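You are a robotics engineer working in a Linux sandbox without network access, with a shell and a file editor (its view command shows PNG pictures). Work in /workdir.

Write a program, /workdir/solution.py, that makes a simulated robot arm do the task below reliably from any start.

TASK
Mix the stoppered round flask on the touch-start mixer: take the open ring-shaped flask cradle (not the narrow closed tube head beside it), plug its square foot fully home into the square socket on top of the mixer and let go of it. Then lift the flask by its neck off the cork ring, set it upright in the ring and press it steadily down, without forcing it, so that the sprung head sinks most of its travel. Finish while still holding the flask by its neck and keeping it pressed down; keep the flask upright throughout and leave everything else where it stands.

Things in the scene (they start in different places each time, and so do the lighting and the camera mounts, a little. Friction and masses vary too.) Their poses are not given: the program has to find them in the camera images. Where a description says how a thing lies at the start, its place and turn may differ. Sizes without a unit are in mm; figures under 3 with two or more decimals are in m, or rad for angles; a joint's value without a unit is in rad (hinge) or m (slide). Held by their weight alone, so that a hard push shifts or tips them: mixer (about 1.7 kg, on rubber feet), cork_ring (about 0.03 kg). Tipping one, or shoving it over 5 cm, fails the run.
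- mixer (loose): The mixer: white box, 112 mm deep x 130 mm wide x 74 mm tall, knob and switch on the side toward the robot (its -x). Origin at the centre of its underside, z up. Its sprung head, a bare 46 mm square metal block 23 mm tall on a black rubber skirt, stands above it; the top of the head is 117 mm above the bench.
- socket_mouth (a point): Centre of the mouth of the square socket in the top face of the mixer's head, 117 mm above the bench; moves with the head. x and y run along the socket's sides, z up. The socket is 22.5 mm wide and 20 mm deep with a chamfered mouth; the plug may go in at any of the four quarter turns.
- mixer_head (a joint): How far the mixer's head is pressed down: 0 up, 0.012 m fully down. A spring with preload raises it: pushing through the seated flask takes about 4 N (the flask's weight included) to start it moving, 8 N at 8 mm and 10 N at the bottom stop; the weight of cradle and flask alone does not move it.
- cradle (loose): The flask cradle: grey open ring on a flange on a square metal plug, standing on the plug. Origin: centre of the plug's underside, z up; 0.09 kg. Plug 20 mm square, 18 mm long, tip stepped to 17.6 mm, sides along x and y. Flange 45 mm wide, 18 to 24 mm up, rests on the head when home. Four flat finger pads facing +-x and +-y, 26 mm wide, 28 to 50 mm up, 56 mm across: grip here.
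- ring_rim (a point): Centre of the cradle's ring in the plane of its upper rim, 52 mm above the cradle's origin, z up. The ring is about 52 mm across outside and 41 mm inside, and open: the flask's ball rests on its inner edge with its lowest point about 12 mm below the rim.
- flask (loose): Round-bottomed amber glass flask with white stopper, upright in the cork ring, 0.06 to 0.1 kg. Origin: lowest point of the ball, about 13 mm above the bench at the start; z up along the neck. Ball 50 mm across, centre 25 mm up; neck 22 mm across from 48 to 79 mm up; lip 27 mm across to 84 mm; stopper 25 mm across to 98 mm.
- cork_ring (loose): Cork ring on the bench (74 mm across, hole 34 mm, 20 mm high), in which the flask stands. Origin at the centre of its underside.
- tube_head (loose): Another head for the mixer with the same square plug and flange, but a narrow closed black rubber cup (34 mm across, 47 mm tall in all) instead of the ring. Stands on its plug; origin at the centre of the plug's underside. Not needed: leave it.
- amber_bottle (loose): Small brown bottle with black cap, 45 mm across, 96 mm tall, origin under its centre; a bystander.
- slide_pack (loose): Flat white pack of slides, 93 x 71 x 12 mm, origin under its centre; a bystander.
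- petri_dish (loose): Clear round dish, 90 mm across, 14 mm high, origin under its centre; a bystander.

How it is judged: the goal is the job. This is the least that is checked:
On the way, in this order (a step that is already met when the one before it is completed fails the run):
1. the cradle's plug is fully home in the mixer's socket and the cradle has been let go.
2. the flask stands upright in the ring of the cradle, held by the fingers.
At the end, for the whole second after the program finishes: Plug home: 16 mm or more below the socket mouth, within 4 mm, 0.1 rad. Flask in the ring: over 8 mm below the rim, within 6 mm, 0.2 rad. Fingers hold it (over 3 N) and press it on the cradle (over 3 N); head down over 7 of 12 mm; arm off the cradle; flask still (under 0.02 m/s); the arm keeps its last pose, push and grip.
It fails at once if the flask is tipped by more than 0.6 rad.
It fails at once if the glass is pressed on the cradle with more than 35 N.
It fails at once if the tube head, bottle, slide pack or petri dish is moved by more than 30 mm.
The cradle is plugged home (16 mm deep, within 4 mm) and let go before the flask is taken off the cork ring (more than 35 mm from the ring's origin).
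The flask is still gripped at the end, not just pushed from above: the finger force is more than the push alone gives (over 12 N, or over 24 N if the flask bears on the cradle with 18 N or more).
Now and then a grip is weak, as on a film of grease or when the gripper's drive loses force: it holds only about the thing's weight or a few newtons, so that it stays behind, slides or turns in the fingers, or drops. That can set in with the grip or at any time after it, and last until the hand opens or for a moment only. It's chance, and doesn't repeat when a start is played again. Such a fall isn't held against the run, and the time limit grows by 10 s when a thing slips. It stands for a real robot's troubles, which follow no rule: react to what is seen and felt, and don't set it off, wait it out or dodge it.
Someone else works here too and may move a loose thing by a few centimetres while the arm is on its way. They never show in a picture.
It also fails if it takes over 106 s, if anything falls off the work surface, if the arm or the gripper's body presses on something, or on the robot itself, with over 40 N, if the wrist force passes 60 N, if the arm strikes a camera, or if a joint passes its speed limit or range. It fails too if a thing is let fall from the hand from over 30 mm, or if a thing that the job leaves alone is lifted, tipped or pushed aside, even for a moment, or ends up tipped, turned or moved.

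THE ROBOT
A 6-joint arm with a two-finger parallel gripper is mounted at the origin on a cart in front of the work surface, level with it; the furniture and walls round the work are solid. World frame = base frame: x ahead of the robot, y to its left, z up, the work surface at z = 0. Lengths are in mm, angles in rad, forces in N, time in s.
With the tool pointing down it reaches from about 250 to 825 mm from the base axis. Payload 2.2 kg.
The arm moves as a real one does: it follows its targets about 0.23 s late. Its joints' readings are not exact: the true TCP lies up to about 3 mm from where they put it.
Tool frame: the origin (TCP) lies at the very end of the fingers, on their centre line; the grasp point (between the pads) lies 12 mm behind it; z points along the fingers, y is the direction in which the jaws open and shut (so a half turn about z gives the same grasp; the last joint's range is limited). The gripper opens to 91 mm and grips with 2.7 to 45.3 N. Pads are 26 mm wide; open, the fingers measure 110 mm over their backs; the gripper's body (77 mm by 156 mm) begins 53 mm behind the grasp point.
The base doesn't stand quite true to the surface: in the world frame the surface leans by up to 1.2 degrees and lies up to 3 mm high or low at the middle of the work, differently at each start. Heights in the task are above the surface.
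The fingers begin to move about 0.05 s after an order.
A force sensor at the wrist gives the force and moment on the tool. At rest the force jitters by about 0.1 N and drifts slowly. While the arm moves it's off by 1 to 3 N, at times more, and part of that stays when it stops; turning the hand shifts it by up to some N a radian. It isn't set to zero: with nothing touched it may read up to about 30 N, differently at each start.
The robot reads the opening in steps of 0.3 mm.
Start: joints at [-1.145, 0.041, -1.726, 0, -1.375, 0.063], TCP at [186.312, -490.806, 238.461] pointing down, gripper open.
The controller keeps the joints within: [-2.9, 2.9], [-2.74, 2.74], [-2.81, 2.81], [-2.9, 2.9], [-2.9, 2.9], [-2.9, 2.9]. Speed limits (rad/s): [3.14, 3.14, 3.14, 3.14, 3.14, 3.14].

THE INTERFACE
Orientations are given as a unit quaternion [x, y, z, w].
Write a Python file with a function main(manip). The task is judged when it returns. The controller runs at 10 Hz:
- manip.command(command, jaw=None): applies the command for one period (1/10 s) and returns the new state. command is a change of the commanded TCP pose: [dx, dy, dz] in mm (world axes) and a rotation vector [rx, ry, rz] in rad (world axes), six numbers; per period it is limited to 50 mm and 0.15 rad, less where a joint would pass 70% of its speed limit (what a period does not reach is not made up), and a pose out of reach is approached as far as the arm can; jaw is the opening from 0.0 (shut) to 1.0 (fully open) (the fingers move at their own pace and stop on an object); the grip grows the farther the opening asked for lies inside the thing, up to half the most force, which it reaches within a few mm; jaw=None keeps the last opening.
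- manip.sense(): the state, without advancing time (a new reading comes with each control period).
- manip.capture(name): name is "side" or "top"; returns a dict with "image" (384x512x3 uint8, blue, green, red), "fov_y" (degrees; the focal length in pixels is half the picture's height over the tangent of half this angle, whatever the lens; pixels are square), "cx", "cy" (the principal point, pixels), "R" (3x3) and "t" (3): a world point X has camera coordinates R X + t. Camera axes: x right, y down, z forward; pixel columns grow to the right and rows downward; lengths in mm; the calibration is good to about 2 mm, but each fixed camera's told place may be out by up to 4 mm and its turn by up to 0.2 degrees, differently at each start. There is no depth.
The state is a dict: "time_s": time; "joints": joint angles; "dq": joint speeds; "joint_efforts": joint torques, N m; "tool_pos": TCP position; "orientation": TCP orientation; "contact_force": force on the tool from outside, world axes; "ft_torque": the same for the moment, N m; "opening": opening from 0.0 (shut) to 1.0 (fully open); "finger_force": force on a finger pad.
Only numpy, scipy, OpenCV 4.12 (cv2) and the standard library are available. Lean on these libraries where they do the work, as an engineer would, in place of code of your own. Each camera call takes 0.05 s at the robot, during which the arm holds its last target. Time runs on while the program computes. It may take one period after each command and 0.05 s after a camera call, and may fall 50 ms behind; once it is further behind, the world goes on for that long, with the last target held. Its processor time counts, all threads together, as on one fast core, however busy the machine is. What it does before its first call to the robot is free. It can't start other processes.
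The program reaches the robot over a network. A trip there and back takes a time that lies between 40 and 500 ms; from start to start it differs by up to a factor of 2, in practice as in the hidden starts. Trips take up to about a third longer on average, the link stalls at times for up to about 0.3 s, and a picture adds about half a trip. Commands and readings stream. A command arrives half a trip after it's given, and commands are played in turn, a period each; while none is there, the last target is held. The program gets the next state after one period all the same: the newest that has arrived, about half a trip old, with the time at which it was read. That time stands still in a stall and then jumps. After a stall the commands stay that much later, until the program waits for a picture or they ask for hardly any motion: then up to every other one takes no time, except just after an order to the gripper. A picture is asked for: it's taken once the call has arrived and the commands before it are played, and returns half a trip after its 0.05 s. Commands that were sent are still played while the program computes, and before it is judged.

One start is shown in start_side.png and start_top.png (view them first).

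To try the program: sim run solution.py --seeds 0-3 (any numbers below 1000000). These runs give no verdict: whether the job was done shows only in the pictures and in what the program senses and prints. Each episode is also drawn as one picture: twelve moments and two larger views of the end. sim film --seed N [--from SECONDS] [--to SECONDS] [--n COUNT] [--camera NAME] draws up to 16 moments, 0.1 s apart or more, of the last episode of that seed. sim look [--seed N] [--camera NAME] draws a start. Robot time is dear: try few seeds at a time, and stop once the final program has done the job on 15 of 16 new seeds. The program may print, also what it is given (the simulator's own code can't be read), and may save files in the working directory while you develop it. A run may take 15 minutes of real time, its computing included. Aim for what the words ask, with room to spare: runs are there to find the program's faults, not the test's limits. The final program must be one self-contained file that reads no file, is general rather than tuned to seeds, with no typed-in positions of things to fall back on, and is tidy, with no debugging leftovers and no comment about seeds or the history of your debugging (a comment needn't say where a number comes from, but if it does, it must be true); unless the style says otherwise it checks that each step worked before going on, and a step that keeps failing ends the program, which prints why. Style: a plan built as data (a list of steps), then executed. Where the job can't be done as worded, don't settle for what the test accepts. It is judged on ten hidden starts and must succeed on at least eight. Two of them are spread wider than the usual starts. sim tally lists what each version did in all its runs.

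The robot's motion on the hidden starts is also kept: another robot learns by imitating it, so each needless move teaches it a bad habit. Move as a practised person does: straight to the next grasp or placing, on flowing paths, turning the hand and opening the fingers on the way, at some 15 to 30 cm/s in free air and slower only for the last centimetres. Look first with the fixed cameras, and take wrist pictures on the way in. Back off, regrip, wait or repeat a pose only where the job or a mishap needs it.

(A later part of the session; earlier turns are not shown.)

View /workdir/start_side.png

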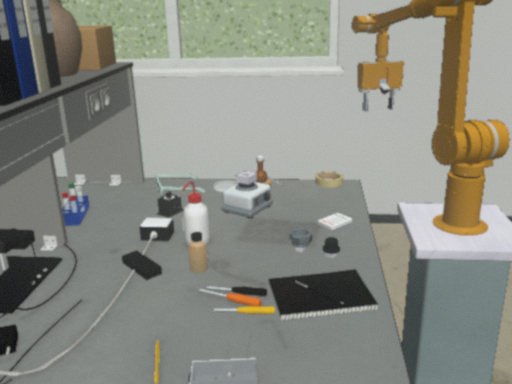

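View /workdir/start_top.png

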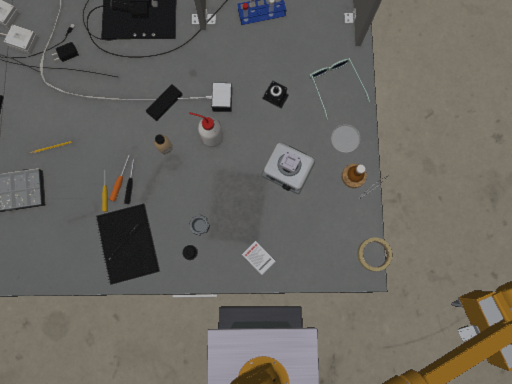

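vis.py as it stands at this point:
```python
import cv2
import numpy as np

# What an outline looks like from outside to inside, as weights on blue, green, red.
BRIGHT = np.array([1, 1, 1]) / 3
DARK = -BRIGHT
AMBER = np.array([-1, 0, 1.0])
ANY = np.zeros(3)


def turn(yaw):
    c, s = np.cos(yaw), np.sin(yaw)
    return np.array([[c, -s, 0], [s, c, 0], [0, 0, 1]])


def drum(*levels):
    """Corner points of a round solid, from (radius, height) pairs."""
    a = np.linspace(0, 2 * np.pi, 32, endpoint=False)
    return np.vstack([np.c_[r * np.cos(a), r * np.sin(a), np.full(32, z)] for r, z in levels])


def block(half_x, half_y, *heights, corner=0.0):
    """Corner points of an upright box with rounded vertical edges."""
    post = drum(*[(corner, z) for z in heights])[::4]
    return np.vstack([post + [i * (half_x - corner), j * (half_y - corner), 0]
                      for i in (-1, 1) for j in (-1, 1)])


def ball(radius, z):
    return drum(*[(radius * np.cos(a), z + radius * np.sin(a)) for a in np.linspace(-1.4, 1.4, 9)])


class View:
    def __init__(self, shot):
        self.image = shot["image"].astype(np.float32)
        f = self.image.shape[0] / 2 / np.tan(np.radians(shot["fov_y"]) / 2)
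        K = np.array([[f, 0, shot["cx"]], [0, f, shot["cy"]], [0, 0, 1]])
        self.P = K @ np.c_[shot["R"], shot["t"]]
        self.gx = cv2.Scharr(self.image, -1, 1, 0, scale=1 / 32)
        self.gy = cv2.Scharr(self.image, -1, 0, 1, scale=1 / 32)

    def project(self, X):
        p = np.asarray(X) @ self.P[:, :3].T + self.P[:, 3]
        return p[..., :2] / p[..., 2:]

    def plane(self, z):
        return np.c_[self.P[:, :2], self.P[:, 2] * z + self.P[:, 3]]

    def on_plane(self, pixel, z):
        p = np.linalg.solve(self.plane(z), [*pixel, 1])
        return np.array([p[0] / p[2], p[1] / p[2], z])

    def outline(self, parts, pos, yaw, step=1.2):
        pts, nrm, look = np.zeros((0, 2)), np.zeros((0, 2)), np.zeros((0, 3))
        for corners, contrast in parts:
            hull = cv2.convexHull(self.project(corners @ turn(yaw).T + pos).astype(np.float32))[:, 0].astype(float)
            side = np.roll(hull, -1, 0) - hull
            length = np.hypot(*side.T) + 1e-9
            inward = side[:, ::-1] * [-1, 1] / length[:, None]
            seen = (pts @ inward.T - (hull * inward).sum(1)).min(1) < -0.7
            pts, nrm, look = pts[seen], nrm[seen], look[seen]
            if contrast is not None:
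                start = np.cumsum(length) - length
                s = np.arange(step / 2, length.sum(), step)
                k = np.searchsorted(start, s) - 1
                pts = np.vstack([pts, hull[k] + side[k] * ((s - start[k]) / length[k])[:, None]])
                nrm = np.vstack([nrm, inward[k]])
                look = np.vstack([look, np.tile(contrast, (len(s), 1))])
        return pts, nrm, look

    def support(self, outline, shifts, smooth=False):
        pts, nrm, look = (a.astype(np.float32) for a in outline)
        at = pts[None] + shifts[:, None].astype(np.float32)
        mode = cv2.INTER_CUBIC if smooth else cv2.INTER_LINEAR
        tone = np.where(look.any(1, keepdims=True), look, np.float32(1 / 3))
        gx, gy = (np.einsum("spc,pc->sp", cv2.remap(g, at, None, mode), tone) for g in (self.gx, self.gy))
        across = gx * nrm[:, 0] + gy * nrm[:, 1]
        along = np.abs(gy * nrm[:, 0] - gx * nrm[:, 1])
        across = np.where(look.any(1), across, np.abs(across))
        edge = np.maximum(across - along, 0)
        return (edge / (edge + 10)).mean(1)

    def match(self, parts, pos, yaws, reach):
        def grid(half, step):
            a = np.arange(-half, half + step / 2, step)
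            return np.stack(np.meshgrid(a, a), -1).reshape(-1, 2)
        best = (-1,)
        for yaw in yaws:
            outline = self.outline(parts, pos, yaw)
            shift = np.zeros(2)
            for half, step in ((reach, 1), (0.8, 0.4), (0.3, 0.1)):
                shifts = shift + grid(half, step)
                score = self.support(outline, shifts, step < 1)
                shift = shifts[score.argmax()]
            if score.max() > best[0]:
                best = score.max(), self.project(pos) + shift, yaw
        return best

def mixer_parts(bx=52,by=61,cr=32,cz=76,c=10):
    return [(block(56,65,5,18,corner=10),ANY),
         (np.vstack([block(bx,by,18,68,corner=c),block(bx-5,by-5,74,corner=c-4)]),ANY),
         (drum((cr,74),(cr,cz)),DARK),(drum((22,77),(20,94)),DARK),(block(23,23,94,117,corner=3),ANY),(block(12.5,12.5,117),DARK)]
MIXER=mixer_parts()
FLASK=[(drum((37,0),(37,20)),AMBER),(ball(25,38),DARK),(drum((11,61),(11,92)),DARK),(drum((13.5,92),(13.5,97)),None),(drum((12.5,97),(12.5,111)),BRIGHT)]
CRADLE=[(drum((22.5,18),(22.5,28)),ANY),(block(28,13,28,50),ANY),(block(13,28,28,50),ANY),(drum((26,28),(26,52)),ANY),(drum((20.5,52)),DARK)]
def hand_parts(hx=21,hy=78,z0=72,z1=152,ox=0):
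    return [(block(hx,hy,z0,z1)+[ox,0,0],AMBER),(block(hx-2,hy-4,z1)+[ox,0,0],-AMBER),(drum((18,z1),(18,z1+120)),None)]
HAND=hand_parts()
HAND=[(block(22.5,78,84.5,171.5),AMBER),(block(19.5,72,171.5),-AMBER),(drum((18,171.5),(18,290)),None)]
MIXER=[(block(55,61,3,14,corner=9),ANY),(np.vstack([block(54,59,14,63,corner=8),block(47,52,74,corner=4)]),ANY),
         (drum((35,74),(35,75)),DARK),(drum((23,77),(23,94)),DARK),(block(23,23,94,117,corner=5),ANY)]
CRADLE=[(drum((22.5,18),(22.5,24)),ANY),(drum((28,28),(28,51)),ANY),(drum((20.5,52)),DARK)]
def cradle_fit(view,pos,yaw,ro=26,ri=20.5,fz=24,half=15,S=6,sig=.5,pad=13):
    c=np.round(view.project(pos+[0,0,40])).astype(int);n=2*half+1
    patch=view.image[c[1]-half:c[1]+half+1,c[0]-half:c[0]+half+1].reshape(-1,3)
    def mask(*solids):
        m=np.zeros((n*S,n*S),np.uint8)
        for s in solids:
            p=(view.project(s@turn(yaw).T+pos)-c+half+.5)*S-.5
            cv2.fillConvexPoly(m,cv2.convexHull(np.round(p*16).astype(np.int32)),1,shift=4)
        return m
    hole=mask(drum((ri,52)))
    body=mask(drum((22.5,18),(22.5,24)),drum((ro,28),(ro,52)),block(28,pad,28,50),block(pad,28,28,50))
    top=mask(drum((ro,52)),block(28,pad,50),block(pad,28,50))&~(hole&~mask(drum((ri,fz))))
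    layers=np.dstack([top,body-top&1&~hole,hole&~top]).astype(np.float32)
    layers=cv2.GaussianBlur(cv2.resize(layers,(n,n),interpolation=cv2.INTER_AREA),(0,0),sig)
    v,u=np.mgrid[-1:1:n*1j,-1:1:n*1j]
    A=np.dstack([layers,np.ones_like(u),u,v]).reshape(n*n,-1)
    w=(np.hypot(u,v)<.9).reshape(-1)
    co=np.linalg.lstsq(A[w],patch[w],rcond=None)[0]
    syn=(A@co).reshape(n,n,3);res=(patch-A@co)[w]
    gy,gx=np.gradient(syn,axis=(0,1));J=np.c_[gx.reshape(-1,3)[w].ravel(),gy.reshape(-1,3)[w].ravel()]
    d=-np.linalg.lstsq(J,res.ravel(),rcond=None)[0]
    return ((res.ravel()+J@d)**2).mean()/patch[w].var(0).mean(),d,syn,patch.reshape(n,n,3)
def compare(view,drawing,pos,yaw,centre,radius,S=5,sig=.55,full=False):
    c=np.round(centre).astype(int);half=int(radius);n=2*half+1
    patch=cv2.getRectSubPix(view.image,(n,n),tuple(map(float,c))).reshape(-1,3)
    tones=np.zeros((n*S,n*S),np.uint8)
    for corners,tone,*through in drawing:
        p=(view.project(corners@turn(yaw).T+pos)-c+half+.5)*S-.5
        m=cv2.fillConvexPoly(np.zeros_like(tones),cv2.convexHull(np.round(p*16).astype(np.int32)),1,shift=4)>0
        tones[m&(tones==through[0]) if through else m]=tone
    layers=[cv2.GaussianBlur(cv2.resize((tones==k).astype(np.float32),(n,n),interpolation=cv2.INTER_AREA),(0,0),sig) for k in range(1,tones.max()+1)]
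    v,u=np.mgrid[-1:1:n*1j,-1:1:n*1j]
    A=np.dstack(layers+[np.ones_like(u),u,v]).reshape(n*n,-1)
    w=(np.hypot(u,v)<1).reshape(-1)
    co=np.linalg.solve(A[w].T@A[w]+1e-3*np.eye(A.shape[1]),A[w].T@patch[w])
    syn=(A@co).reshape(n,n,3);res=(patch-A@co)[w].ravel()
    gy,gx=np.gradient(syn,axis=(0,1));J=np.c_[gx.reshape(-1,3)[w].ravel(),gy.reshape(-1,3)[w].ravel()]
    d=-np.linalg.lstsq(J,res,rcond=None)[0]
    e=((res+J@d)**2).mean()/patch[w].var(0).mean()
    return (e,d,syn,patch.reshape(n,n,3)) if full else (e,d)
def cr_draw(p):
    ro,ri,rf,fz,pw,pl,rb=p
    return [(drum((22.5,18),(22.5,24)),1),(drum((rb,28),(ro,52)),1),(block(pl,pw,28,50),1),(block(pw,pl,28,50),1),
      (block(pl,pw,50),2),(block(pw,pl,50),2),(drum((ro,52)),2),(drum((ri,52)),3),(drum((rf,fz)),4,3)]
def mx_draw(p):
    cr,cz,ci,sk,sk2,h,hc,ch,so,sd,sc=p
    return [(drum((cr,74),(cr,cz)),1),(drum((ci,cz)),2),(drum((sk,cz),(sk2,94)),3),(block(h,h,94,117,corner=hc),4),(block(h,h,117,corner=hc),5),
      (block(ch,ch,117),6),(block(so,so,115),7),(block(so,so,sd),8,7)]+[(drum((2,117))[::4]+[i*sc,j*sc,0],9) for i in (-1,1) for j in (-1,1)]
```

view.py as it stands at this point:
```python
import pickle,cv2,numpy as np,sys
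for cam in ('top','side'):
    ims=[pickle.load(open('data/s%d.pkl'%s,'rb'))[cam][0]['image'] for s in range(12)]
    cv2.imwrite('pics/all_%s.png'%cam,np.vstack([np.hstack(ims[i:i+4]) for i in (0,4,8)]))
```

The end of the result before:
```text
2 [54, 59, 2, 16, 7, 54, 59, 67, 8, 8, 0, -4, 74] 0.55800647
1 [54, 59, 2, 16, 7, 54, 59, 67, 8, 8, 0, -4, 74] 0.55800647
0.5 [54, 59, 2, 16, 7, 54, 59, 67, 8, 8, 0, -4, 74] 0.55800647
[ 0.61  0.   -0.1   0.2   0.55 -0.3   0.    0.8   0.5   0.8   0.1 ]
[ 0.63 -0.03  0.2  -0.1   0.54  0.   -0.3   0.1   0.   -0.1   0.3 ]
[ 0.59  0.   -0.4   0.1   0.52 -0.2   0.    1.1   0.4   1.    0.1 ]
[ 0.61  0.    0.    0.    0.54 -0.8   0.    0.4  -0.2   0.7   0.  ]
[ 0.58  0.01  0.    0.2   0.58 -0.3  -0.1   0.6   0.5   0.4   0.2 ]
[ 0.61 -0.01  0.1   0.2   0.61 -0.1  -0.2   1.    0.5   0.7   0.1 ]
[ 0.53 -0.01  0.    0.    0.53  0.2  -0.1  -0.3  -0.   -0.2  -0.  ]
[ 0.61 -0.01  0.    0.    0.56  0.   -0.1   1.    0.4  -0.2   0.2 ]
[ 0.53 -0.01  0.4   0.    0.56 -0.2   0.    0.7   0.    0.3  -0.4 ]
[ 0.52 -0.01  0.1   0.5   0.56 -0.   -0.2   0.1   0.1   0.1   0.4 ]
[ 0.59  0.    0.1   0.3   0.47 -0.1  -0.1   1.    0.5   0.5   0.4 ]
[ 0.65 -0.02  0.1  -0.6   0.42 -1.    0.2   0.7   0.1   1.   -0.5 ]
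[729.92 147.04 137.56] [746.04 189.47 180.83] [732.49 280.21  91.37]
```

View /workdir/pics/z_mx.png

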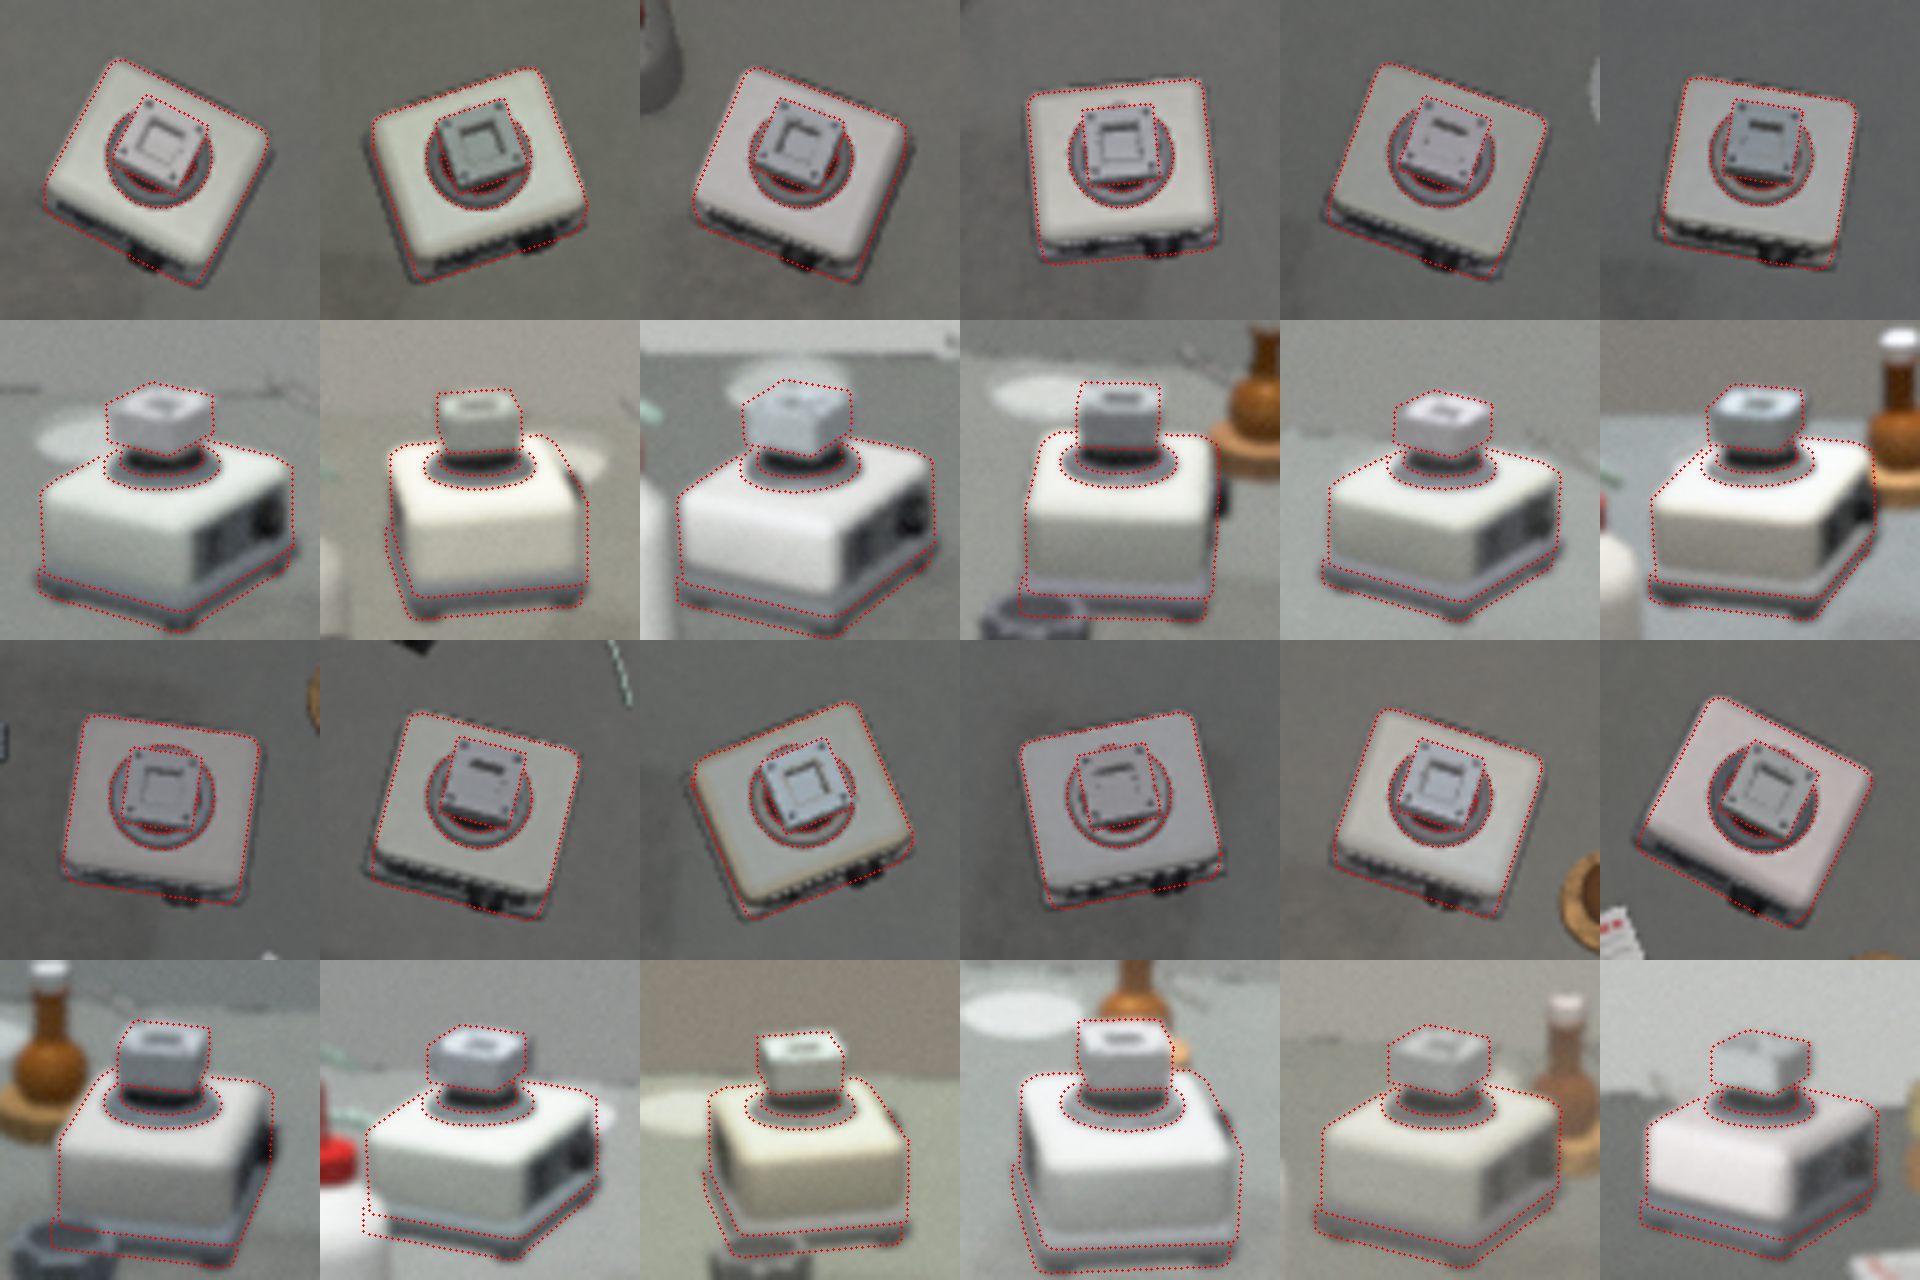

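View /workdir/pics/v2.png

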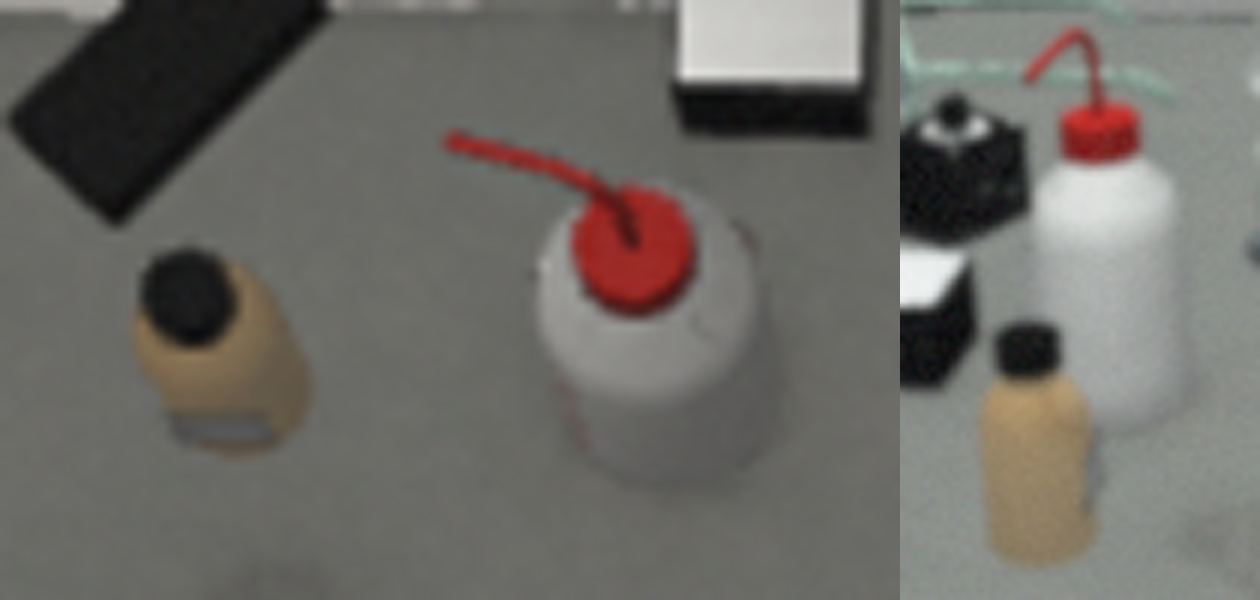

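```bash
cd /workdir; cat > solution.py <<'E'
"""Plug the flask cradle into the mixer, then press the flask down in it.

Things are found by fitting their shapes to the two fixed cameras. The hand's body is
fitted in the same way, which ties the cameras to the arm's own readings close to
each target. The last millimetres of each placing are done by feel.
Lengths are in mm, angles in rad, forces in N; the tool always points down.
"""
from dataclasses import dataclass
from typing import Callable, NamedTuple

import cv2
import numpy as np
from scipy.optimize import least_squares
from scipy.spatial.transform import Rotation

cv2.setNumThreads(1)

QUARTER = np.pi / 2
UP = np.array([0.0, 0.0, 1.0])


class Setback(Exception):
    """A step did not work; the plan goes on at the step named `resume` (default: the same)."""

    def __init__(self, why, resume=None):
        super().__init__(why)
        self.resume = resume


# ------------------------------------------------------------------ shapes

def turn(yaw):
    c, s = np.cos(yaw), np.sin(yaw)
    return np.array([[c, -s, 0], [s, c, 0], [0, 0, 1]])


def drum(*levels, sides=32):
    """Corner points of a round solid, from (radius, height) pairs."""
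    a = np.linspace(0, 2 * np.pi, sides, endpoint=False)
    return np.vstack([np.c_[r * np.cos(a), r * np.sin(a), np.full(sides, z)] for r, z in levels])


def block(half_x, half_y, *heights, corner=0.0):
    """Corner points of an upright box whose vertical edges are rounded by `corner`."""
    post = drum(*[(corner, z) for z in heights], sides=8)
    return np.vstack([post + [i * (half_x - corner), j * (half_y - corner), 0]
                      for i in (-1, 1) for j in (-1, 1)])


def ball(radius, height):
    return drum(*[(radius * np.cos(a), height + radius * np.sin(a)) for a in np.linspace(-1.4, 1.4, 9)])


# How the picture changes on stepping into a part, as weights on blue, green and red.
BRIGHT = np.ones(3) / 3
DARK = -BRIGHT
AMBER = np.array([-1.0, 0.0, 1.0])
RED = np.array([0.0, -1.0, 1.0])
EITHER = np.zeros(3)
COVER = None  # the part only hides what is behind it


@dataclass(frozen=True, eq=False)
class Shape:
    """A thing standing on the bench, with its origin on the bench under its axis."""
    name: str
    circle: tuple          # (radius, height, contrast) of a circle that gives it away from above
    outline: list          # convex parts from back to front: (corner points, contrast)
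    columns: list          # the room it takes: (x, y, radius, height)
    drawing: list = None   # flat tones from back to front: (corner points, tone[, only over this tone])
    patch: tuple = None    # (radius in pixels, height of the centre) of the area the drawing covers
    shades: tuple = None   # two tones, of which the first is clearly the lighter
    square: bool = False   # its turn matters, up to quarter turns


MIXER = Shape(
    "mixer", circle=(34, 77, DARK),
    outline=[(block(56, 65, 5, 17, corner=10), EITHER),
             (np.vstack([block(52, 60, 17, 68, corner=10), block(47, 55, 74, corner=6)]), EITHER),
             (drum((34, 74), (34, 78)), DARK),
             (drum((24, 79), (21, 94)), DARK),
             (block(23, 23, 94, 117, corner=2), EITHER)],
    columns=[(i * 28, j * 35, 40, 74) for i in (-1, 1) for j in (-1, 1)] + [(0, 0, 33, 117)],
    drawing=[(drum((34, 74), (34, 79)), 1), (drum((32.5, 79)), 2), (drum((25, 79), (21, 94)), 3),
             (block(23, 23, 94, 117, corner=2), 4), (block(23, 23, 117, corner=2), 5),
             (block(13, 13, 117), 6), (block(11, 11, 115), 7), (block(11, 11, 99), 8, 7)]
    + [(drum((2, 117), sides=8) + [i * 18, j * 18, 0], 9) for i in (-1, 1) for j in (-1, 1)],
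    patch=(15, 85), shades=(0, 3), square=True)

CRADLE = Shape(
    "cradle", circle=(20.5, 52, DARK),
    outline=[(drum((22.5, 18), (22.5, 24)), EITHER), (drum((28, 28), (28, 51)), EITHER),
             (drum((20.5, 52)), DARK)],
    columns=[(0, 0, 31, 52)],
    drawing=[(drum((22.5, 18), (22.5, 24)), 1), (drum((24.5, 28), (26, 52)), 1),
             (block(27.5, 12, 28, 50), 1), (block(12, 27.5, 28, 50), 1),
             (block(27.5, 12, 50), 2), (block(12, 27.5, 50), 2), (drum((26, 52)), 2),
             (drum((20.5, 52)), 3), (drum((17, 28)), 4, 3)],
    patch=(13, 40), shades=(4, 3), square=True)

FLASK = Shape(
    "flask", circle=(37, 15, AMBER),
    outline=[(drum((37, 0), (37, 20)), AMBER), (ball(25, 38), DARK), (drum((11, 61), (11, 92)), DARK),
             (drum((13.5, 92), (13.5, 97)), COVER), (drum((12.5, 97), (12.5, 111)), BRIGHT)],
    columns=[(0, 0, 37, 63), (0, 0, 14, 111)],
    drawing=[(drum((36.5, 0), (36.5, 20)), 1), (drum((35, 20)), 2), (ball(25, 38), 3),
             (drum((11, 61), (13.5, 97)), 4), (drum((12.5, 97), (12.5, 111)), 5), (drum((12, 111)), 6)],
    patch=(16, 40), shades=(6, 3))

BYSTANDERS = [
    Shape("tube head", circle=(22.5, 25, DARK), columns=[(0, 0, 23, 47)],
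          outline=[(drum((22.5, 18), (22.5, 24), (17, 47)), DARK)]),
    Shape("amber bottle", circle=(12.5, 92, DARK), columns=[(0, 0, 23, 96)],
          outline=[(drum((22, 0), (22, 70)), AMBER), (drum((12.5, 80), (12.5, 96)), DARK)]),
    Shape("wash bottle", circle=(16, 138, RED), columns=[(0, 0, 35, 140), (0, 0, 25, 185)],
          outline=[(drum((16, 125), (16, 140)), RED)])]

# The hand's body with its grey top plate and the wrist, measured from the TCP.
HAND = [(block(22.5, 78, 84.5, 171.5), AMBER), (block(19.5, 72, 171.5), -AMBER),
        (drum((18, 171.5), (18, 290)), COVER)]
# Room the hand takes: (centre x, half x, half y, underside) of fingers, body and wrist camera.
HAND_ROOM = [(0, 13, 49, 0), (0, 23, 78, 65), (-40, 20, 16, 60)]

SOCKET_HEIGHT = 117
PLUG_LENGTH = 18
HOME = SOCKET_HEIGHT - PLUG_LENGTH   # height of the plugged cradle's origin
FLASK_BOTTOM = 13                    # height of the ball's lowest point in the cork ring
SEAT = HOME + 52 - 12                # its height in the plugged cradle


# ------------------------------------------------------------------ seeing

class View:
    """One picture with its camera."""

    def __init__(self, shot):
        self.image = shot["image"].astype(np.float32)
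        f = self.image.shape[0] / 2 / np.tan(np.radians(shot["fov_y"]) / 2)
        lens = np.array([[f, 0, shot["cx"]], [0, f, shot["cy"]], [0, 0, 1]])
        self.P = lens @ np.c_[shot["R"], shot["t"]]
        self.slopes = [cv2.Scharr(self.image, -1, *d, scale=1 / 32) for d in ((1, 0), (0, 1))]

    def project(self, points):
        p = points @ self.P[:, :3].T + self.P[:, 3]
        return p[..., :2] / p[..., 2:]

    def depth(self, point):
        return self.P[2] @ np.r_[point, 1]

    def plane(self, z):
        """Homography from the level plane at height z to the picture."""
        return np.c_[self.P[:, :2], self.P[:, 2] * z + self.P[:, 3]]

    def on_bench(self, pixel):
        x, y, w = np.linalg.solve(self.plane(0), np.r_[pixel, 1])
        return np.array([x / w, y / w, 0.0])

    def circles(self, radius, height, contrast, count):
        """Bench points under the `count` best level circles within the arm's reach."""
        cell, corner, size = 2.5, np.array([250.0, -500.0]), (250, 400)
        warp = self.plane(height) @ [[cell, 0, corner[0]], [0, cell, corner[1]], [0, 0, 1]]
        flat = cv2.warpPerspective(self.image @ contrast.astype(np.float32), warp, size,
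                                   flags=cv2.INTER_LINEAR | cv2.WARP_INVERSE_MAP)
        slope = [cv2.Scharr(flat, -1, *d, scale=1 / 32) for d in ((1, 0), (0, 1))]
        norm = np.hypot(*slope) + 6
        r = radius / cell
        v, u = np.mgrid[-int(r) - 3:int(r) + 4, -int(r) - 3:int(r) + 4]
        ring = np.exp(-(np.hypot(u, v) - r) ** 2)
        score = sum(cv2.filter2D(g / norm, -1, -ring * d / r) for g, d in zip(slope, (u, v)))
        found = []
        for _ in range(count):
            peak = cv2.minMaxLoc(score)[3]
            found.append(np.r_[corner + cell * np.array(peak), 0.0])
            cv2.circle(score, peak, 5, -1e9, -1)
        return found

    def edges(self, parts, pos, yaw):
        """Points along the visible outlines of `parts`, their inward normals and contrasts."""
        points, normals, contrasts = np.zeros((0, 2)), np.zeros((0, 2)), np.zeros((0, 3))
        for corners, contrast in parts:
            pixels = self.project(corners @ turn(yaw).T + pos).astype(np.float32)
            hull = cv2.convexHull(pixels)[:, 0].astype(float)
            side = np.roll(hull, -1, 0) - hull
            length = np.hypot(*side.T) + 1e-9
            inward = side[:, ::-1] * [-1, 1] / length[:, None]
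            seen = (points @ inward.T - (hull * inward).sum(1)).min(1) < -0.7
            points, normals, contrasts = points[seen], normals[seen], contrasts[seen]
            if contrast is not COVER:
                start = np.cumsum(length) - length
                s = np.arange(0.6, length.sum(), 1.2)
                k = np.searchsorted(start, s) - 1
                points = np.vstack([points, hull[k] + side[k] * ((s - start[k]) / length[k])[:, None]])
                normals = np.vstack([normals, inward[k]])
                contrasts = np.vstack([contrasts, np.tile(contrast, (len(s), 1))])
        return [a.astype(np.float32) for a in (points, normals, contrasts)]

    def match(self, parts, pos, yaw, reach):
        """Slide an outline up to `reach` pixels: (support from 0 to 1, best shift in pixels)."""
        points, normals, contrasts = self.edges(parts, pos, yaw)
        shift = np.zeros(2)
        if len(points) < 10:
            return 0.0, shift
        signed = contrasts.any(1)
        weights = np.where(signed[:, None], contrasts, BRIGHT.astype(np.float32))
        for half, step, mode in ((reach, 1, cv2.INTER_LINEAR), (0.8, 0.4, cv2.INTER_CUBIC),
                                 (0.2, 0.1, cv2.INTER_CUBIC)):
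            a = np.arange(-half, half + step / 2, step)
            shifts = shift + np.stack(np.meshgrid(a, a), -1).reshape(-1, 2)
            at = points + shifts[:, None].astype(np.float32)
            gx, gy = (np.einsum("spc,pc->sp", cv2.remap(g, at, None, mode), weights) for g in self.slopes)
            across = gx * normals[:, 0] + gy * normals[:, 1]
            along = np.abs(gy * normals[:, 0] - gx * normals[:, 1])
            edge = np.maximum(np.where(signed, across, np.abs(across)) - along, 0)
            support = (edge / (edge + 10)).mean(1)
            shift = shifts[support.argmax()]
        return support.max(), shift

    def compare(self, shape, pos, yaw):
        """Draw the thing in best-fitting tones: (share of the patch left unexplained, better pos)."""
        half, fine = shape.patch[0], 5
        n = 2 * half + 1
        centre = np.round(self.project(pos + UP * shape.patch[1]))
        patch = cv2.getRectSubPix(self.image, (n, n), tuple(centre))
        tones = np.zeros((n * fine, n * fine), np.uint8)
        for corners, tone, *under in shape.drawing:
            p = (self.project(corners @ turn(yaw).T + pos) - centre + half + 0.5) * fine - 0.5
            hull = cv2.convexHull(np.round(p * 16).astype(np.int32))
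            mask = cv2.fillConvexPoly(np.zeros_like(tones), hull, 1, shift=4) > 0
            tones[mask & (tones == under[0]) if under else mask] = tone
        layers = [cv2.resize((tones == k).astype(np.float32), (n, n), interpolation=cv2.INTER_AREA)
                  for k in range(max(part[1] for part in shape.drawing) + 1)]
        v, u = np.mgrid[-1:1:n * 1j, -1:1:n * 1j]
        inside = np.hypot(u, v) < 1
        basis = np.dstack([cv2.GaussianBlur(layer, (0, 0), 0.55) for layer in layers] + [u, v])
        A = basis[inside]
        colours = np.linalg.solve(A.T @ A + 1e-3 * np.eye(A.shape[1]), A.T @ patch[inside])
        drawn = basis @ colours
        rest = (patch - drawn)[inside].ravel()
        slope = np.stack([np.gradient(drawn, axis=k)[inside].ravel() for k in (1, 0)], 1)
        shift = np.clip(-np.linalg.lstsq(slope, rest, rcond=None)[0], -1.5, 1.5)
        misfit = np.mean((rest + slope @ shift) ** 2) / (patch[inside].var(0).mean() + 1e-6)
        light, dark = colours[list(shape.shades)].mean(1)
        return misfit + (light < dark + 12), self.on_bench(self.project(pos) + shift)

    def find(self, shape):
        """Find a thing from above: (misfit, bench position, yaw)."""
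        def settle(pos, yaw):
            return self.compare(shape, self.compare(shape, pos, yaw)[1], yaw)

        pos = min((settle(p, 0.0) for p in self.circles(*shape.circle, count=6)), key=lambda f: f[0])[1]
        yaw = 0.0
        if shape.square:
            for offsets in (np.arange(-6, 6) * QUARTER / 12, np.arange(-2, 3) * 0.04, np.arange(-1, 2) * 0.02):
                fits = [self.compare(shape, pos, yaw + d) for d in offsets]
                best = np.argmin([misfit for misfit, _ in fits])
                pos, yaw = fits[best][1], yaw + offsets[best]
            yaw = max((yaw, yaw + QUARTER), key=lambda a: self.match(shape.outline, pos, a, 0)[0])
        return *settle(pos, yaw), yaw


class Sighting(NamedTuple):
    pixels: dict    # where each camera sees the thing's origin
    yaw: float
    side: View      # the side picture it was seen in


class Scene:
    """What is known of the things, in the frame of the arm's readings."""

    def __init__(self, manip):
        self.manip = manip
        self.views = {}       # latest picture by camera
        self.hand = {}        # by camera: (pixel offset of the hand from its reading, its depth)
        self.seen = {}        # Sighting by shape
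        self.bystanders = []  # (shape, position)
        self.side_offset = None

    def capture(self, camera):
        self.views[camera] = View(self.manip.capture(camera))

    def align(self, camera, tcp, yaw):
        """Measure where the latest picture shows the hand, against where the arm reads it."""
        view = self.views[camera]
        support, shift = view.match(HAND, tcp, yaw, 7)
        if support < 0.2:
            raise Setback(f"the {camera} camera does not show the hand where it should be")
        self.hand[camera] = shift, view.depth(tcp + 140 * UP)

    def expect(self, camera, point):
        """Pixel at which a camera shows a point. The hand's offset is part turn, part shift."""
        view = self.views[camera]
        shift, depth = self.hand.get(camera, (np.zeros(2), 1.0))
        return view.project(point) + shift * np.sqrt(depth / view.depth(point))

    def sight(self, shape):
        """Find a thing in the latest two pictures; false if it is not clearly there."""
        top, side = self.views["top"], self.views["side"]
        misfit, pos, yaw = top.find(shape)
        if misfit > 0.35:
            return False
        if self.side_offset is None:
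            self.side_offset = side.match(shape.outline, pos, yaw, 9)[1]
        guess = side.on_bench(side.project(pos) + self.side_offset)
        support, shift = side.match(self.in_side_view(shape, guess, yaw), guess, yaw, 2)
        pixels = {"top": top.project(pos)}
        if support > 0.15:
            pixels["side"] = side.project(guess) + shift
        self.seen[shape] = Sighting(pixels, yaw, side)
        return True

    def in_side_view(self, shape, pos, yaw):
        """The outline of a thing, covered by the mixer if that stands in front of it."""
        side = self.views["side"]
        if shape is MIXER or "side" not in self.seen[MIXER].pixels:
            return shape.outline
        mixer = side.on_bench(self.seen[MIXER].pixels["side"])
        if side.depth(mixer) > side.depth(pos):
            return shape.outline
        parts = [corners for corners, _ in MIXER.outline]
        if CRADLE not in self.seen and shape is FLASK:
            parts.append(drum((31, SOCKET_HEIGHT), (31, HOME + 52)))
        placed = [corners @ turn(self.seen[MIXER].yaw).T + mixer for corners in parts]
        return shape.outline + [((corners - pos) @ turn(yaw), COVER) for corners in placed]

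    def note_bystanders(self):
        top = self.views["top"]
        for shape in BYSTANDERS:
            support, pos = max(((top.match(shape.outline, p, 0, 0)[0], p) for p in top.circles(*shape.circle, count=4)),
                               key=lambda f: f[0])
            if support > 0.5:
                self.bystanders.append((shape, pos))

    def unmoved(self, shape):
        """Whether the latest side picture shows a thing where it was sighted."""
        pixels, yaw, before = self.seen[shape]
        if "side" not in pixels:
            return False
        pos = before.on_bench(pixels["side"])
        parts = self.in_side_view(shape, pos, yaw)
        then, was = before.match(parts, pos, yaw, 2)
        now, shift = self.views["side"].match(parts, pos, yaw, 2)
        return now > 0.7 * then and np.linalg.norm(shift - was) < 0.8

    def position(self, shape):
        """Triangulate a thing's origin; the top camera decides x and y, the side camera z."""
        pixels = self.seen[shape].pixels
        weights = {"top": np.array([1, 1]), "side": np.array([0.3, 1])}

        def errors(p):
            return np.concatenate([(self.expect(c, p) - pixels[c]) * weights[c] for c in pixels] + [p[2:] / 20])

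        return least_squares(errors, self.views["top"].on_bench(pixels["top"])).x

    def columns(self, but=None):
        """Upright cylinders (x, y, radius, height) round everything on the bench."""
        placed = [(shape, pos, 0.0) for shape, pos in self.bystanders]
        placed += [(shape, self.position(shape), s.yaw) for shape, s in self.seen.items() if shape is not but]
        found = [(*(pos + turn(yaw) @ [x, y, 0])[:2], r, h) for shape, pos, yaw in placed for x, y, r, h in shape.columns]
        if CRADLE not in self.seen:
            found.append((*self.position(MIXER)[:2], 31, HOME + 52))
        return np.array(found)


# ------------------------------------------------------------------ moving

class Arm:
    """Keeps the commanded pose and the latest reading."""
    OPEN = 91.0

    def __init__(self, manip):
        self.manip = manip
        self.state = manip.sense()
        self.target = self.pos.copy()
        axes = Rotation.from_quat(self.state["orientation"]).as_matrix()
        self.yaw = np.arctan2(axes[1, 0], axes[0, 0])

    @property
    def pos(self):
        return np.asarray(self.state["tool_pos"], float)

    @property
    def force(self):
        return np.asarray(self.state["contact_force"], float)

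    @property
    def opening(self):
        return self.state["opening"] * self.OPEN

    @property
    def squeeze(self):
        return self.state["finger_force"]

    def refresh(self):
        self.state = self.manip.sense()

    def step(self, target=None, yaw=None, jaw=None):
        """One control period; what is not given stays as it is."""
        target = self.target if target is None else np.array(target, float)
        yaw = self.yaw if yaw is None else yaw
        self.state = self.manip.command([*(target - self.target), 0, 0, yaw - self.yaw],
                                        None if jaw is None else jaw / self.OPEN)
        self.target, self.yaw = target, yaw

    def hold(self, periods):
        """Stay put; returns the mean force felt."""
        felt = []
        for _ in range(periods):
            self.step()
            felt.append(self.force)
        return np.mean(felt, 0)

    def until(self, done, periods, jaw=None):
        """Stay put until `done()`, for at most `periods`; returns whether it came true."""
        for _ in range(periods):
            self.step(jaw=jaw)
            if done():
                return True
        return False

    def move(self, *points, yaw=None, jaw=None, speed=280.0, accel=600.0, watch=None):
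        """Flow through `points` with rounded corners, turning on the way; `watch` runs every period."""
        corners = [self.target, *map(np.asarray, points)]
        path, u = [corners[0]], np.linspace(0, 1, 20)[:, None]
        for a, b, c in zip(corners, corners[1:], corners[2:]):
            enter, leave = (b + d * min(0.5 + 0.4 * end, 60 / (np.linalg.norm(d) + 1e-6))
                            for d, end in ((a - b, a is corners[0]), (c - b, c is corners[-1])))
            path.extend((1 - u) ** 2 * enter + 2 * u * (1 - u) * b + u ** 2 * leave)
        path = np.array(path + [corners[-1]])
        run = np.r_[0, np.cumsum(np.linalg.norm(np.diff(path, axis=0), axis=1) + 1e-6)]
        twist = 0.0 if yaw is None else yaw - self.yaw
        peak = min(speed, np.sqrt(run[-1] * accel / 1.5))
        ramp = 1.5 * peak / accel
        duration = run[-1] / peak + ramp
        periods = int(np.ceil(max(10 * duration, abs(twist) / 0.055)))
        t = (np.arange(periods) + 0.5) / periods * duration
        pace = np.sin(QUARTER * np.clip(np.minimum(t, duration - t) / ramp, 0, 1)) ** 2
        start = self.yaw
        for share in np.cumsum(pace) / pace.sum():
            point = [np.interp(share * run[-1], run, axis) for axis in path.T]
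            self.step(point, start + twist * share, jaw)
            if watch:
                watch()


# ------------------------------------------------------------------ the job

class Grip(NamedTuple):
    shape: Shape
    width: float    # between the pads
    clear: float    # opening for going round it
    height: float   # of the fingertips above the bench
    hover: float    # of the fingertips for the last look


CRADLE_GRIP = Grip(CRADLE, width=56, clear=78, height=28, hover=88)
FLASK_GRIP = Grip(FLASK, width=26, clear=52, height=FLASK_BOTTOM + 57, hover=140)

FIRM = 15.0    # finger force of a sound grip is well above this
TOUCH = 2.5    # upward force that means contact; the head starts to yield at 4 N
LEASH = 8.0    # farthest the target may lead the last free reading, less than the head's travel
SINK = 10.0    # how far to press the head, of its 12 mm


class Job:
    def __init__(self, manip):
        self.arm = Arm(manip)
        self.scene = Scene(manip)
        self.held = None     # Grip
        self.offset = None   # of the held thing's origin from the TCP, along the hand's x, y and up

    # -- helpers

    def look(self, *cameras):
        for camera in cameras:
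            self.scene.capture(camera)
            self.arm.refresh()
            self.scene.align(camera, self.arm.pos, self.arm.yaw)

    def travel(self, goal, yaw, hang=0.0, **options):
        """Arc over whatever stands on the way and come down onto `goal`; `hang` is the load's length."""
        start = self.arm.target
        columns = self.scene.columns(but=self.held and self.held.shape)
        way = (goal - start)[:2]
        share = np.clip((columns[:, :2] - start[:2]) @ way / (way @ way + 1e-6), 0, 1)
        gap = np.linalg.norm(start[:2] + share[:, None] * way - columns[:, :2], axis=1) - columns[:, 2]
        level = max(goal[2] + 20, *(columns[gap < 70, 3] + hang + 25), *(columns[gap < 110, 3] - 35))
        vias = [np.r_[start[:2], level]] if start[2] < level else []
        self.arm.move(*vias, np.r_[goal[:2], level], goal, yaw=yaw, **options)

    def best_yaw(self, grip, pos):
        """The hand's turn that leaves room round a thing and needs the least turning."""
        if grip.shape.square:
            yaws = self.scene.seen[grip.shape].yaw + QUARTER * np.arange(-4, 5)
        else:
            yaws = self.arm.yaw + 0.2 * np.arange(-16, 17)
        columns = self.scene.columns(but=grip.shape)

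        def cost(yaw):
            local = (columns[:, :2] - pos[:2]) @ turn(yaw)[:2, :2]
            room = 30.0
            for x, half_x, half_y, underside in HAND_ROOM:
                gap = np.linalg.norm(np.maximum(np.abs(local - [x, 0]) - [half_x, half_y], 0), axis=1)
                room = min([room, *(gap - columns[:, 2])[columns[:, 3] > grip.height + underside - 8]])
            return abs(yaw - self.arm.yaw) - room / 4

        return min(yaws[np.abs(yaws - np.arctan2(pos[1], pos[0])) < 2.0], key=cost)

    def find_again(self, shape):
        """Find a thing that has moved, stepping out of the top camera's way if need be."""
        print(f"the {shape.name} is not where it was")
        was = self.scene.position(shape)
        self.scene.capture("top")
        if not self.scene.sight(shape):
            aside = turn(min(190 / np.linalg.norm(was[:2]), 0.5)) @ was
            aside[2] = max(self.arm.target[2], 230)
            self.arm.move(np.r_[self.arm.target[:2], aside[2]], aside)
            self.scene.capture("side")
            self.scene.capture("top")
            if not self.scene.sight(shape):
                raise Setback(f"the {shape.name} cannot be found standing upright")
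        self.scene.note_bystanders()

    def reach(self, shape, pose, cameras, **options):
        """Go to `pose()` above a thing and check there that the thing has not been moved."""
        for _ in range(3):
            self.travel(*pose(), **options)
            if "top" in cameras:
                self.arm.hold(2)
            self.look(*cameras)
            if self.scene.unmoved(shape):
                return
            self.find_again(shape)
        raise Setback(f"the {shape.name} keeps moving")

    def placing(self, height, yaw):
        """The TCP position that puts the held thing's origin `height` up the mixer's axis."""
        return self.scene.position(MIXER) + height * UP - turn(yaw) @ self.offset

    def watch_grip(self):
        if self.arm.opening < self.held.width - 7:
            raise Setback(f"the {self.held.shape.name} has slipped out of the fingers")

    def feel_down(self, spot, free, floor, rest):
        """Go down at `spot` until something bears; returns that height, or None on reaching `floor`."""
        arm = self.arm
        last_free, touches = arm.pos[2], 0
        for _ in range(80):
            if (arm.force - rest)[2] > TOUCH:
                touches += 1
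                if touches == 2:
                    return last_free
            else:
                last_free, touches = arm.pos[2], 0
                if last_free < floor + 1.5:
                    return None
            limit = max(min(last_free, free) - LEASH, floor)
            change = np.r_[np.clip(spot - arm.target[:2], -2, 2), np.clip(0.6 * (limit - arm.target[2]), -6, 0)]
            arm.step(arm.target + change)
        return None

    # -- steps

    def survey(self):
        self.scene.capture("side")
        self.scene.capture("top")
        for shape in (MIXER, CRADLE, FLASK):
            if not self.scene.sight(shape):
                raise Setback(f"the {shape.name} cannot be found")
        self.scene.note_bystanders()

    def approach(self, grip, cameras):
        def pose():
            pos = self.scene.position(grip.shape)
            return pos + grip.hover * UP, self.best_yaw(grip, pos)

        self.reach(grip.shape, pose, cameras, jaw=grip.clear)

    def grasp(self, grip):
        arm = self.arm
        pos = self.scene.position(grip.shape)
        goal = pos + grip.height * UP
        arm.move(goal + 35 * UP, goal, speed=150, accel=400)
        arm.hold(2)
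        arm.until(lambda: arm.squeeze > FIRM, 14, jaw=grip.width - 14)
        if arm.squeeze < FIRM or abs(arm.opening - grip.width) > 3:
            raise Setback(f"no firm grip on the {grip.shape.name}")
        self.held = grip
        self.offset = (pos - arm.pos) @ turn(arm.yaw) * [1, 0, 1]

    def carry_cradle(self):
        def pose():
            off = (self.scene.seen[MIXER].yaw - self.arm.yaw + QUARTER / 2) % QUARTER - QUARTER / 2
            return self.placing(SOCKET_HEIGHT + 22, self.arm.yaw + off), self.arm.yaw + off

        self.reach(MIXER, pose, ("side", "top"), hang=-self.offset[2], watch=self.watch_grip)

    def plug(self):
        arm = self.arm
        mouth = self.placing(SOCKET_HEIGHT, arm.yaw)
        stop = self.feel_down(mouth[:2], mouth[2] + 4, mouth[2] - PLUG_LENGTH - 8, arm.force)
        print("plug", mouth, stop and mouth[2] - stop)
        if stop is None or mouth[2] - stop < PLUG_LENGTH - 5:
            raise Setback("the plug did not go home")
        self.home = stop

    def let_go(self):
        arm = self.arm
        arm.move(np.r_[arm.target[:2], self.home - 1])
        if not arm.until(lambda: arm.opening > CRADLE_GRIP.width + 2, 15, jaw=CRADLE_GRIP.clear):
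            raise Setback("the fingers do not open")
        self.held = None
        del self.scene.seen[CRADLE]

    def carry_flask(self):
        def pose():
            return self.placing(SEAT - FLASK_BOTTOM + 35, self.arm.yaw), self.arm.yaw

        self.reach(MIXER, pose, ("side",), hang=-self.offset[2] - FLASK_BOTTOM, watch=self.watch_grip)

    def press(self):
        arm = self.arm
        seat = self.placing(SEAT - FLASK_BOTTOM, arm.yaw)
        rest = arm.hold(1)
        stop = self.feel_down(seat[:2], seat[2] + 4, seat[2] - 12, rest)
        print("seat", seat, stop and seat[2] - stop)
        if stop is None:
            raise Setback("the flask does not meet the ring")
        arm.move(np.r_[arm.target[:2], stop - SINK - 1], speed=20)
        arm.hold(6)
        print("pressed", stop - arm.pos[2], arm.hold(4) - rest)


class Step(NamedTuple):
    name: str
    action: Callable
    args: tuple = ()


PLAN = [
    Step("survey", Job.survey),
    Step("approach cradle", Job.approach, (CRADLE_GRIP, ("side", "top"))),
    Step("grasp cradle", Job.grasp, (CRADLE_GRIP,)),
    Step("carry cradle", Job.carry_cradle),
    Step("plug", Job.plug),
    Step("let go", Job.let_go),
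    Step("approach flask", Job.approach, (FLASK_GRIP, ("side",))),
    Step("grasp flask", Job.grasp, (FLASK_GRIP,)),
    Step("carry flask", Job.carry_flask),
    Step("press", Job.press),
]
TRIES = 1


def main(manip):
    job = Job(manip)
    names = [step.name for step in PLAN]
    failures = dict.fromkeys(names, 0)
    index = 0
    while index < len(PLAN):
        step = PLAN[index]
        try:
            step.action(job, *step.args)
            index += 1
        except Setback as setback:
            failures[step.name] += 1
            print(f"{step.name}: {setback}")
            if failures[step.name] == TRIES:
                print(f"giving up: '{step.name}' failed {TRIES} times")
                return
            index = names.index(setback.resume or step.name)
    print("done: the flask is held pressed down in the cradle")
E
cat > off.py <<'E'
import solution as S,pickle,numpy as np,time,glob,sys
np.set_printoptions(precision=2,suppress=True,linewidth=180)
for s in range(12):
    d=pickle.load(open('data/s%d.pkl'%s,'rb'))
    class M:
        def capture(self,n):return d[n][0]
        def sense(self):return d['s0']
    j=S.Job(M());t0=time.process_time();j.survey();t=time.process_time()-t0;sc=j.scene;top=sc.views['top']
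    print(s,round(t,2),[(sh.name,p[:2]) for sh,p in sc.bystanders])
    for sh in sc.seen: print('    ',sh.name,sc.position(sh),round(sc.seen[sh].yaw,2),round(top.find(sh)[0],3),len(sc.seen[sh].pixels), round(j.best_yaw(S.CRADLE_GRIP,sc.position(sh)),2) if sh is S.CRADLE else '')
E
OMP_NUM_THREADS=1 python3 off.py
```

```text
Traceback (most recent call last):
  File "/workdir/off.py", line 8, in <module>
    j=S.Job(M());t0=time.process_time();j.survey();t=time.process_time()-t0;sc=j.scene;top=sc.views['top']
                                        ~~~~~~~~^^
  File "/workdir/solution.py", line 568, in survey
    raise Setback(f"the {shape.name} cannot be found")
solution.Setback: the cradle cannot be found
```

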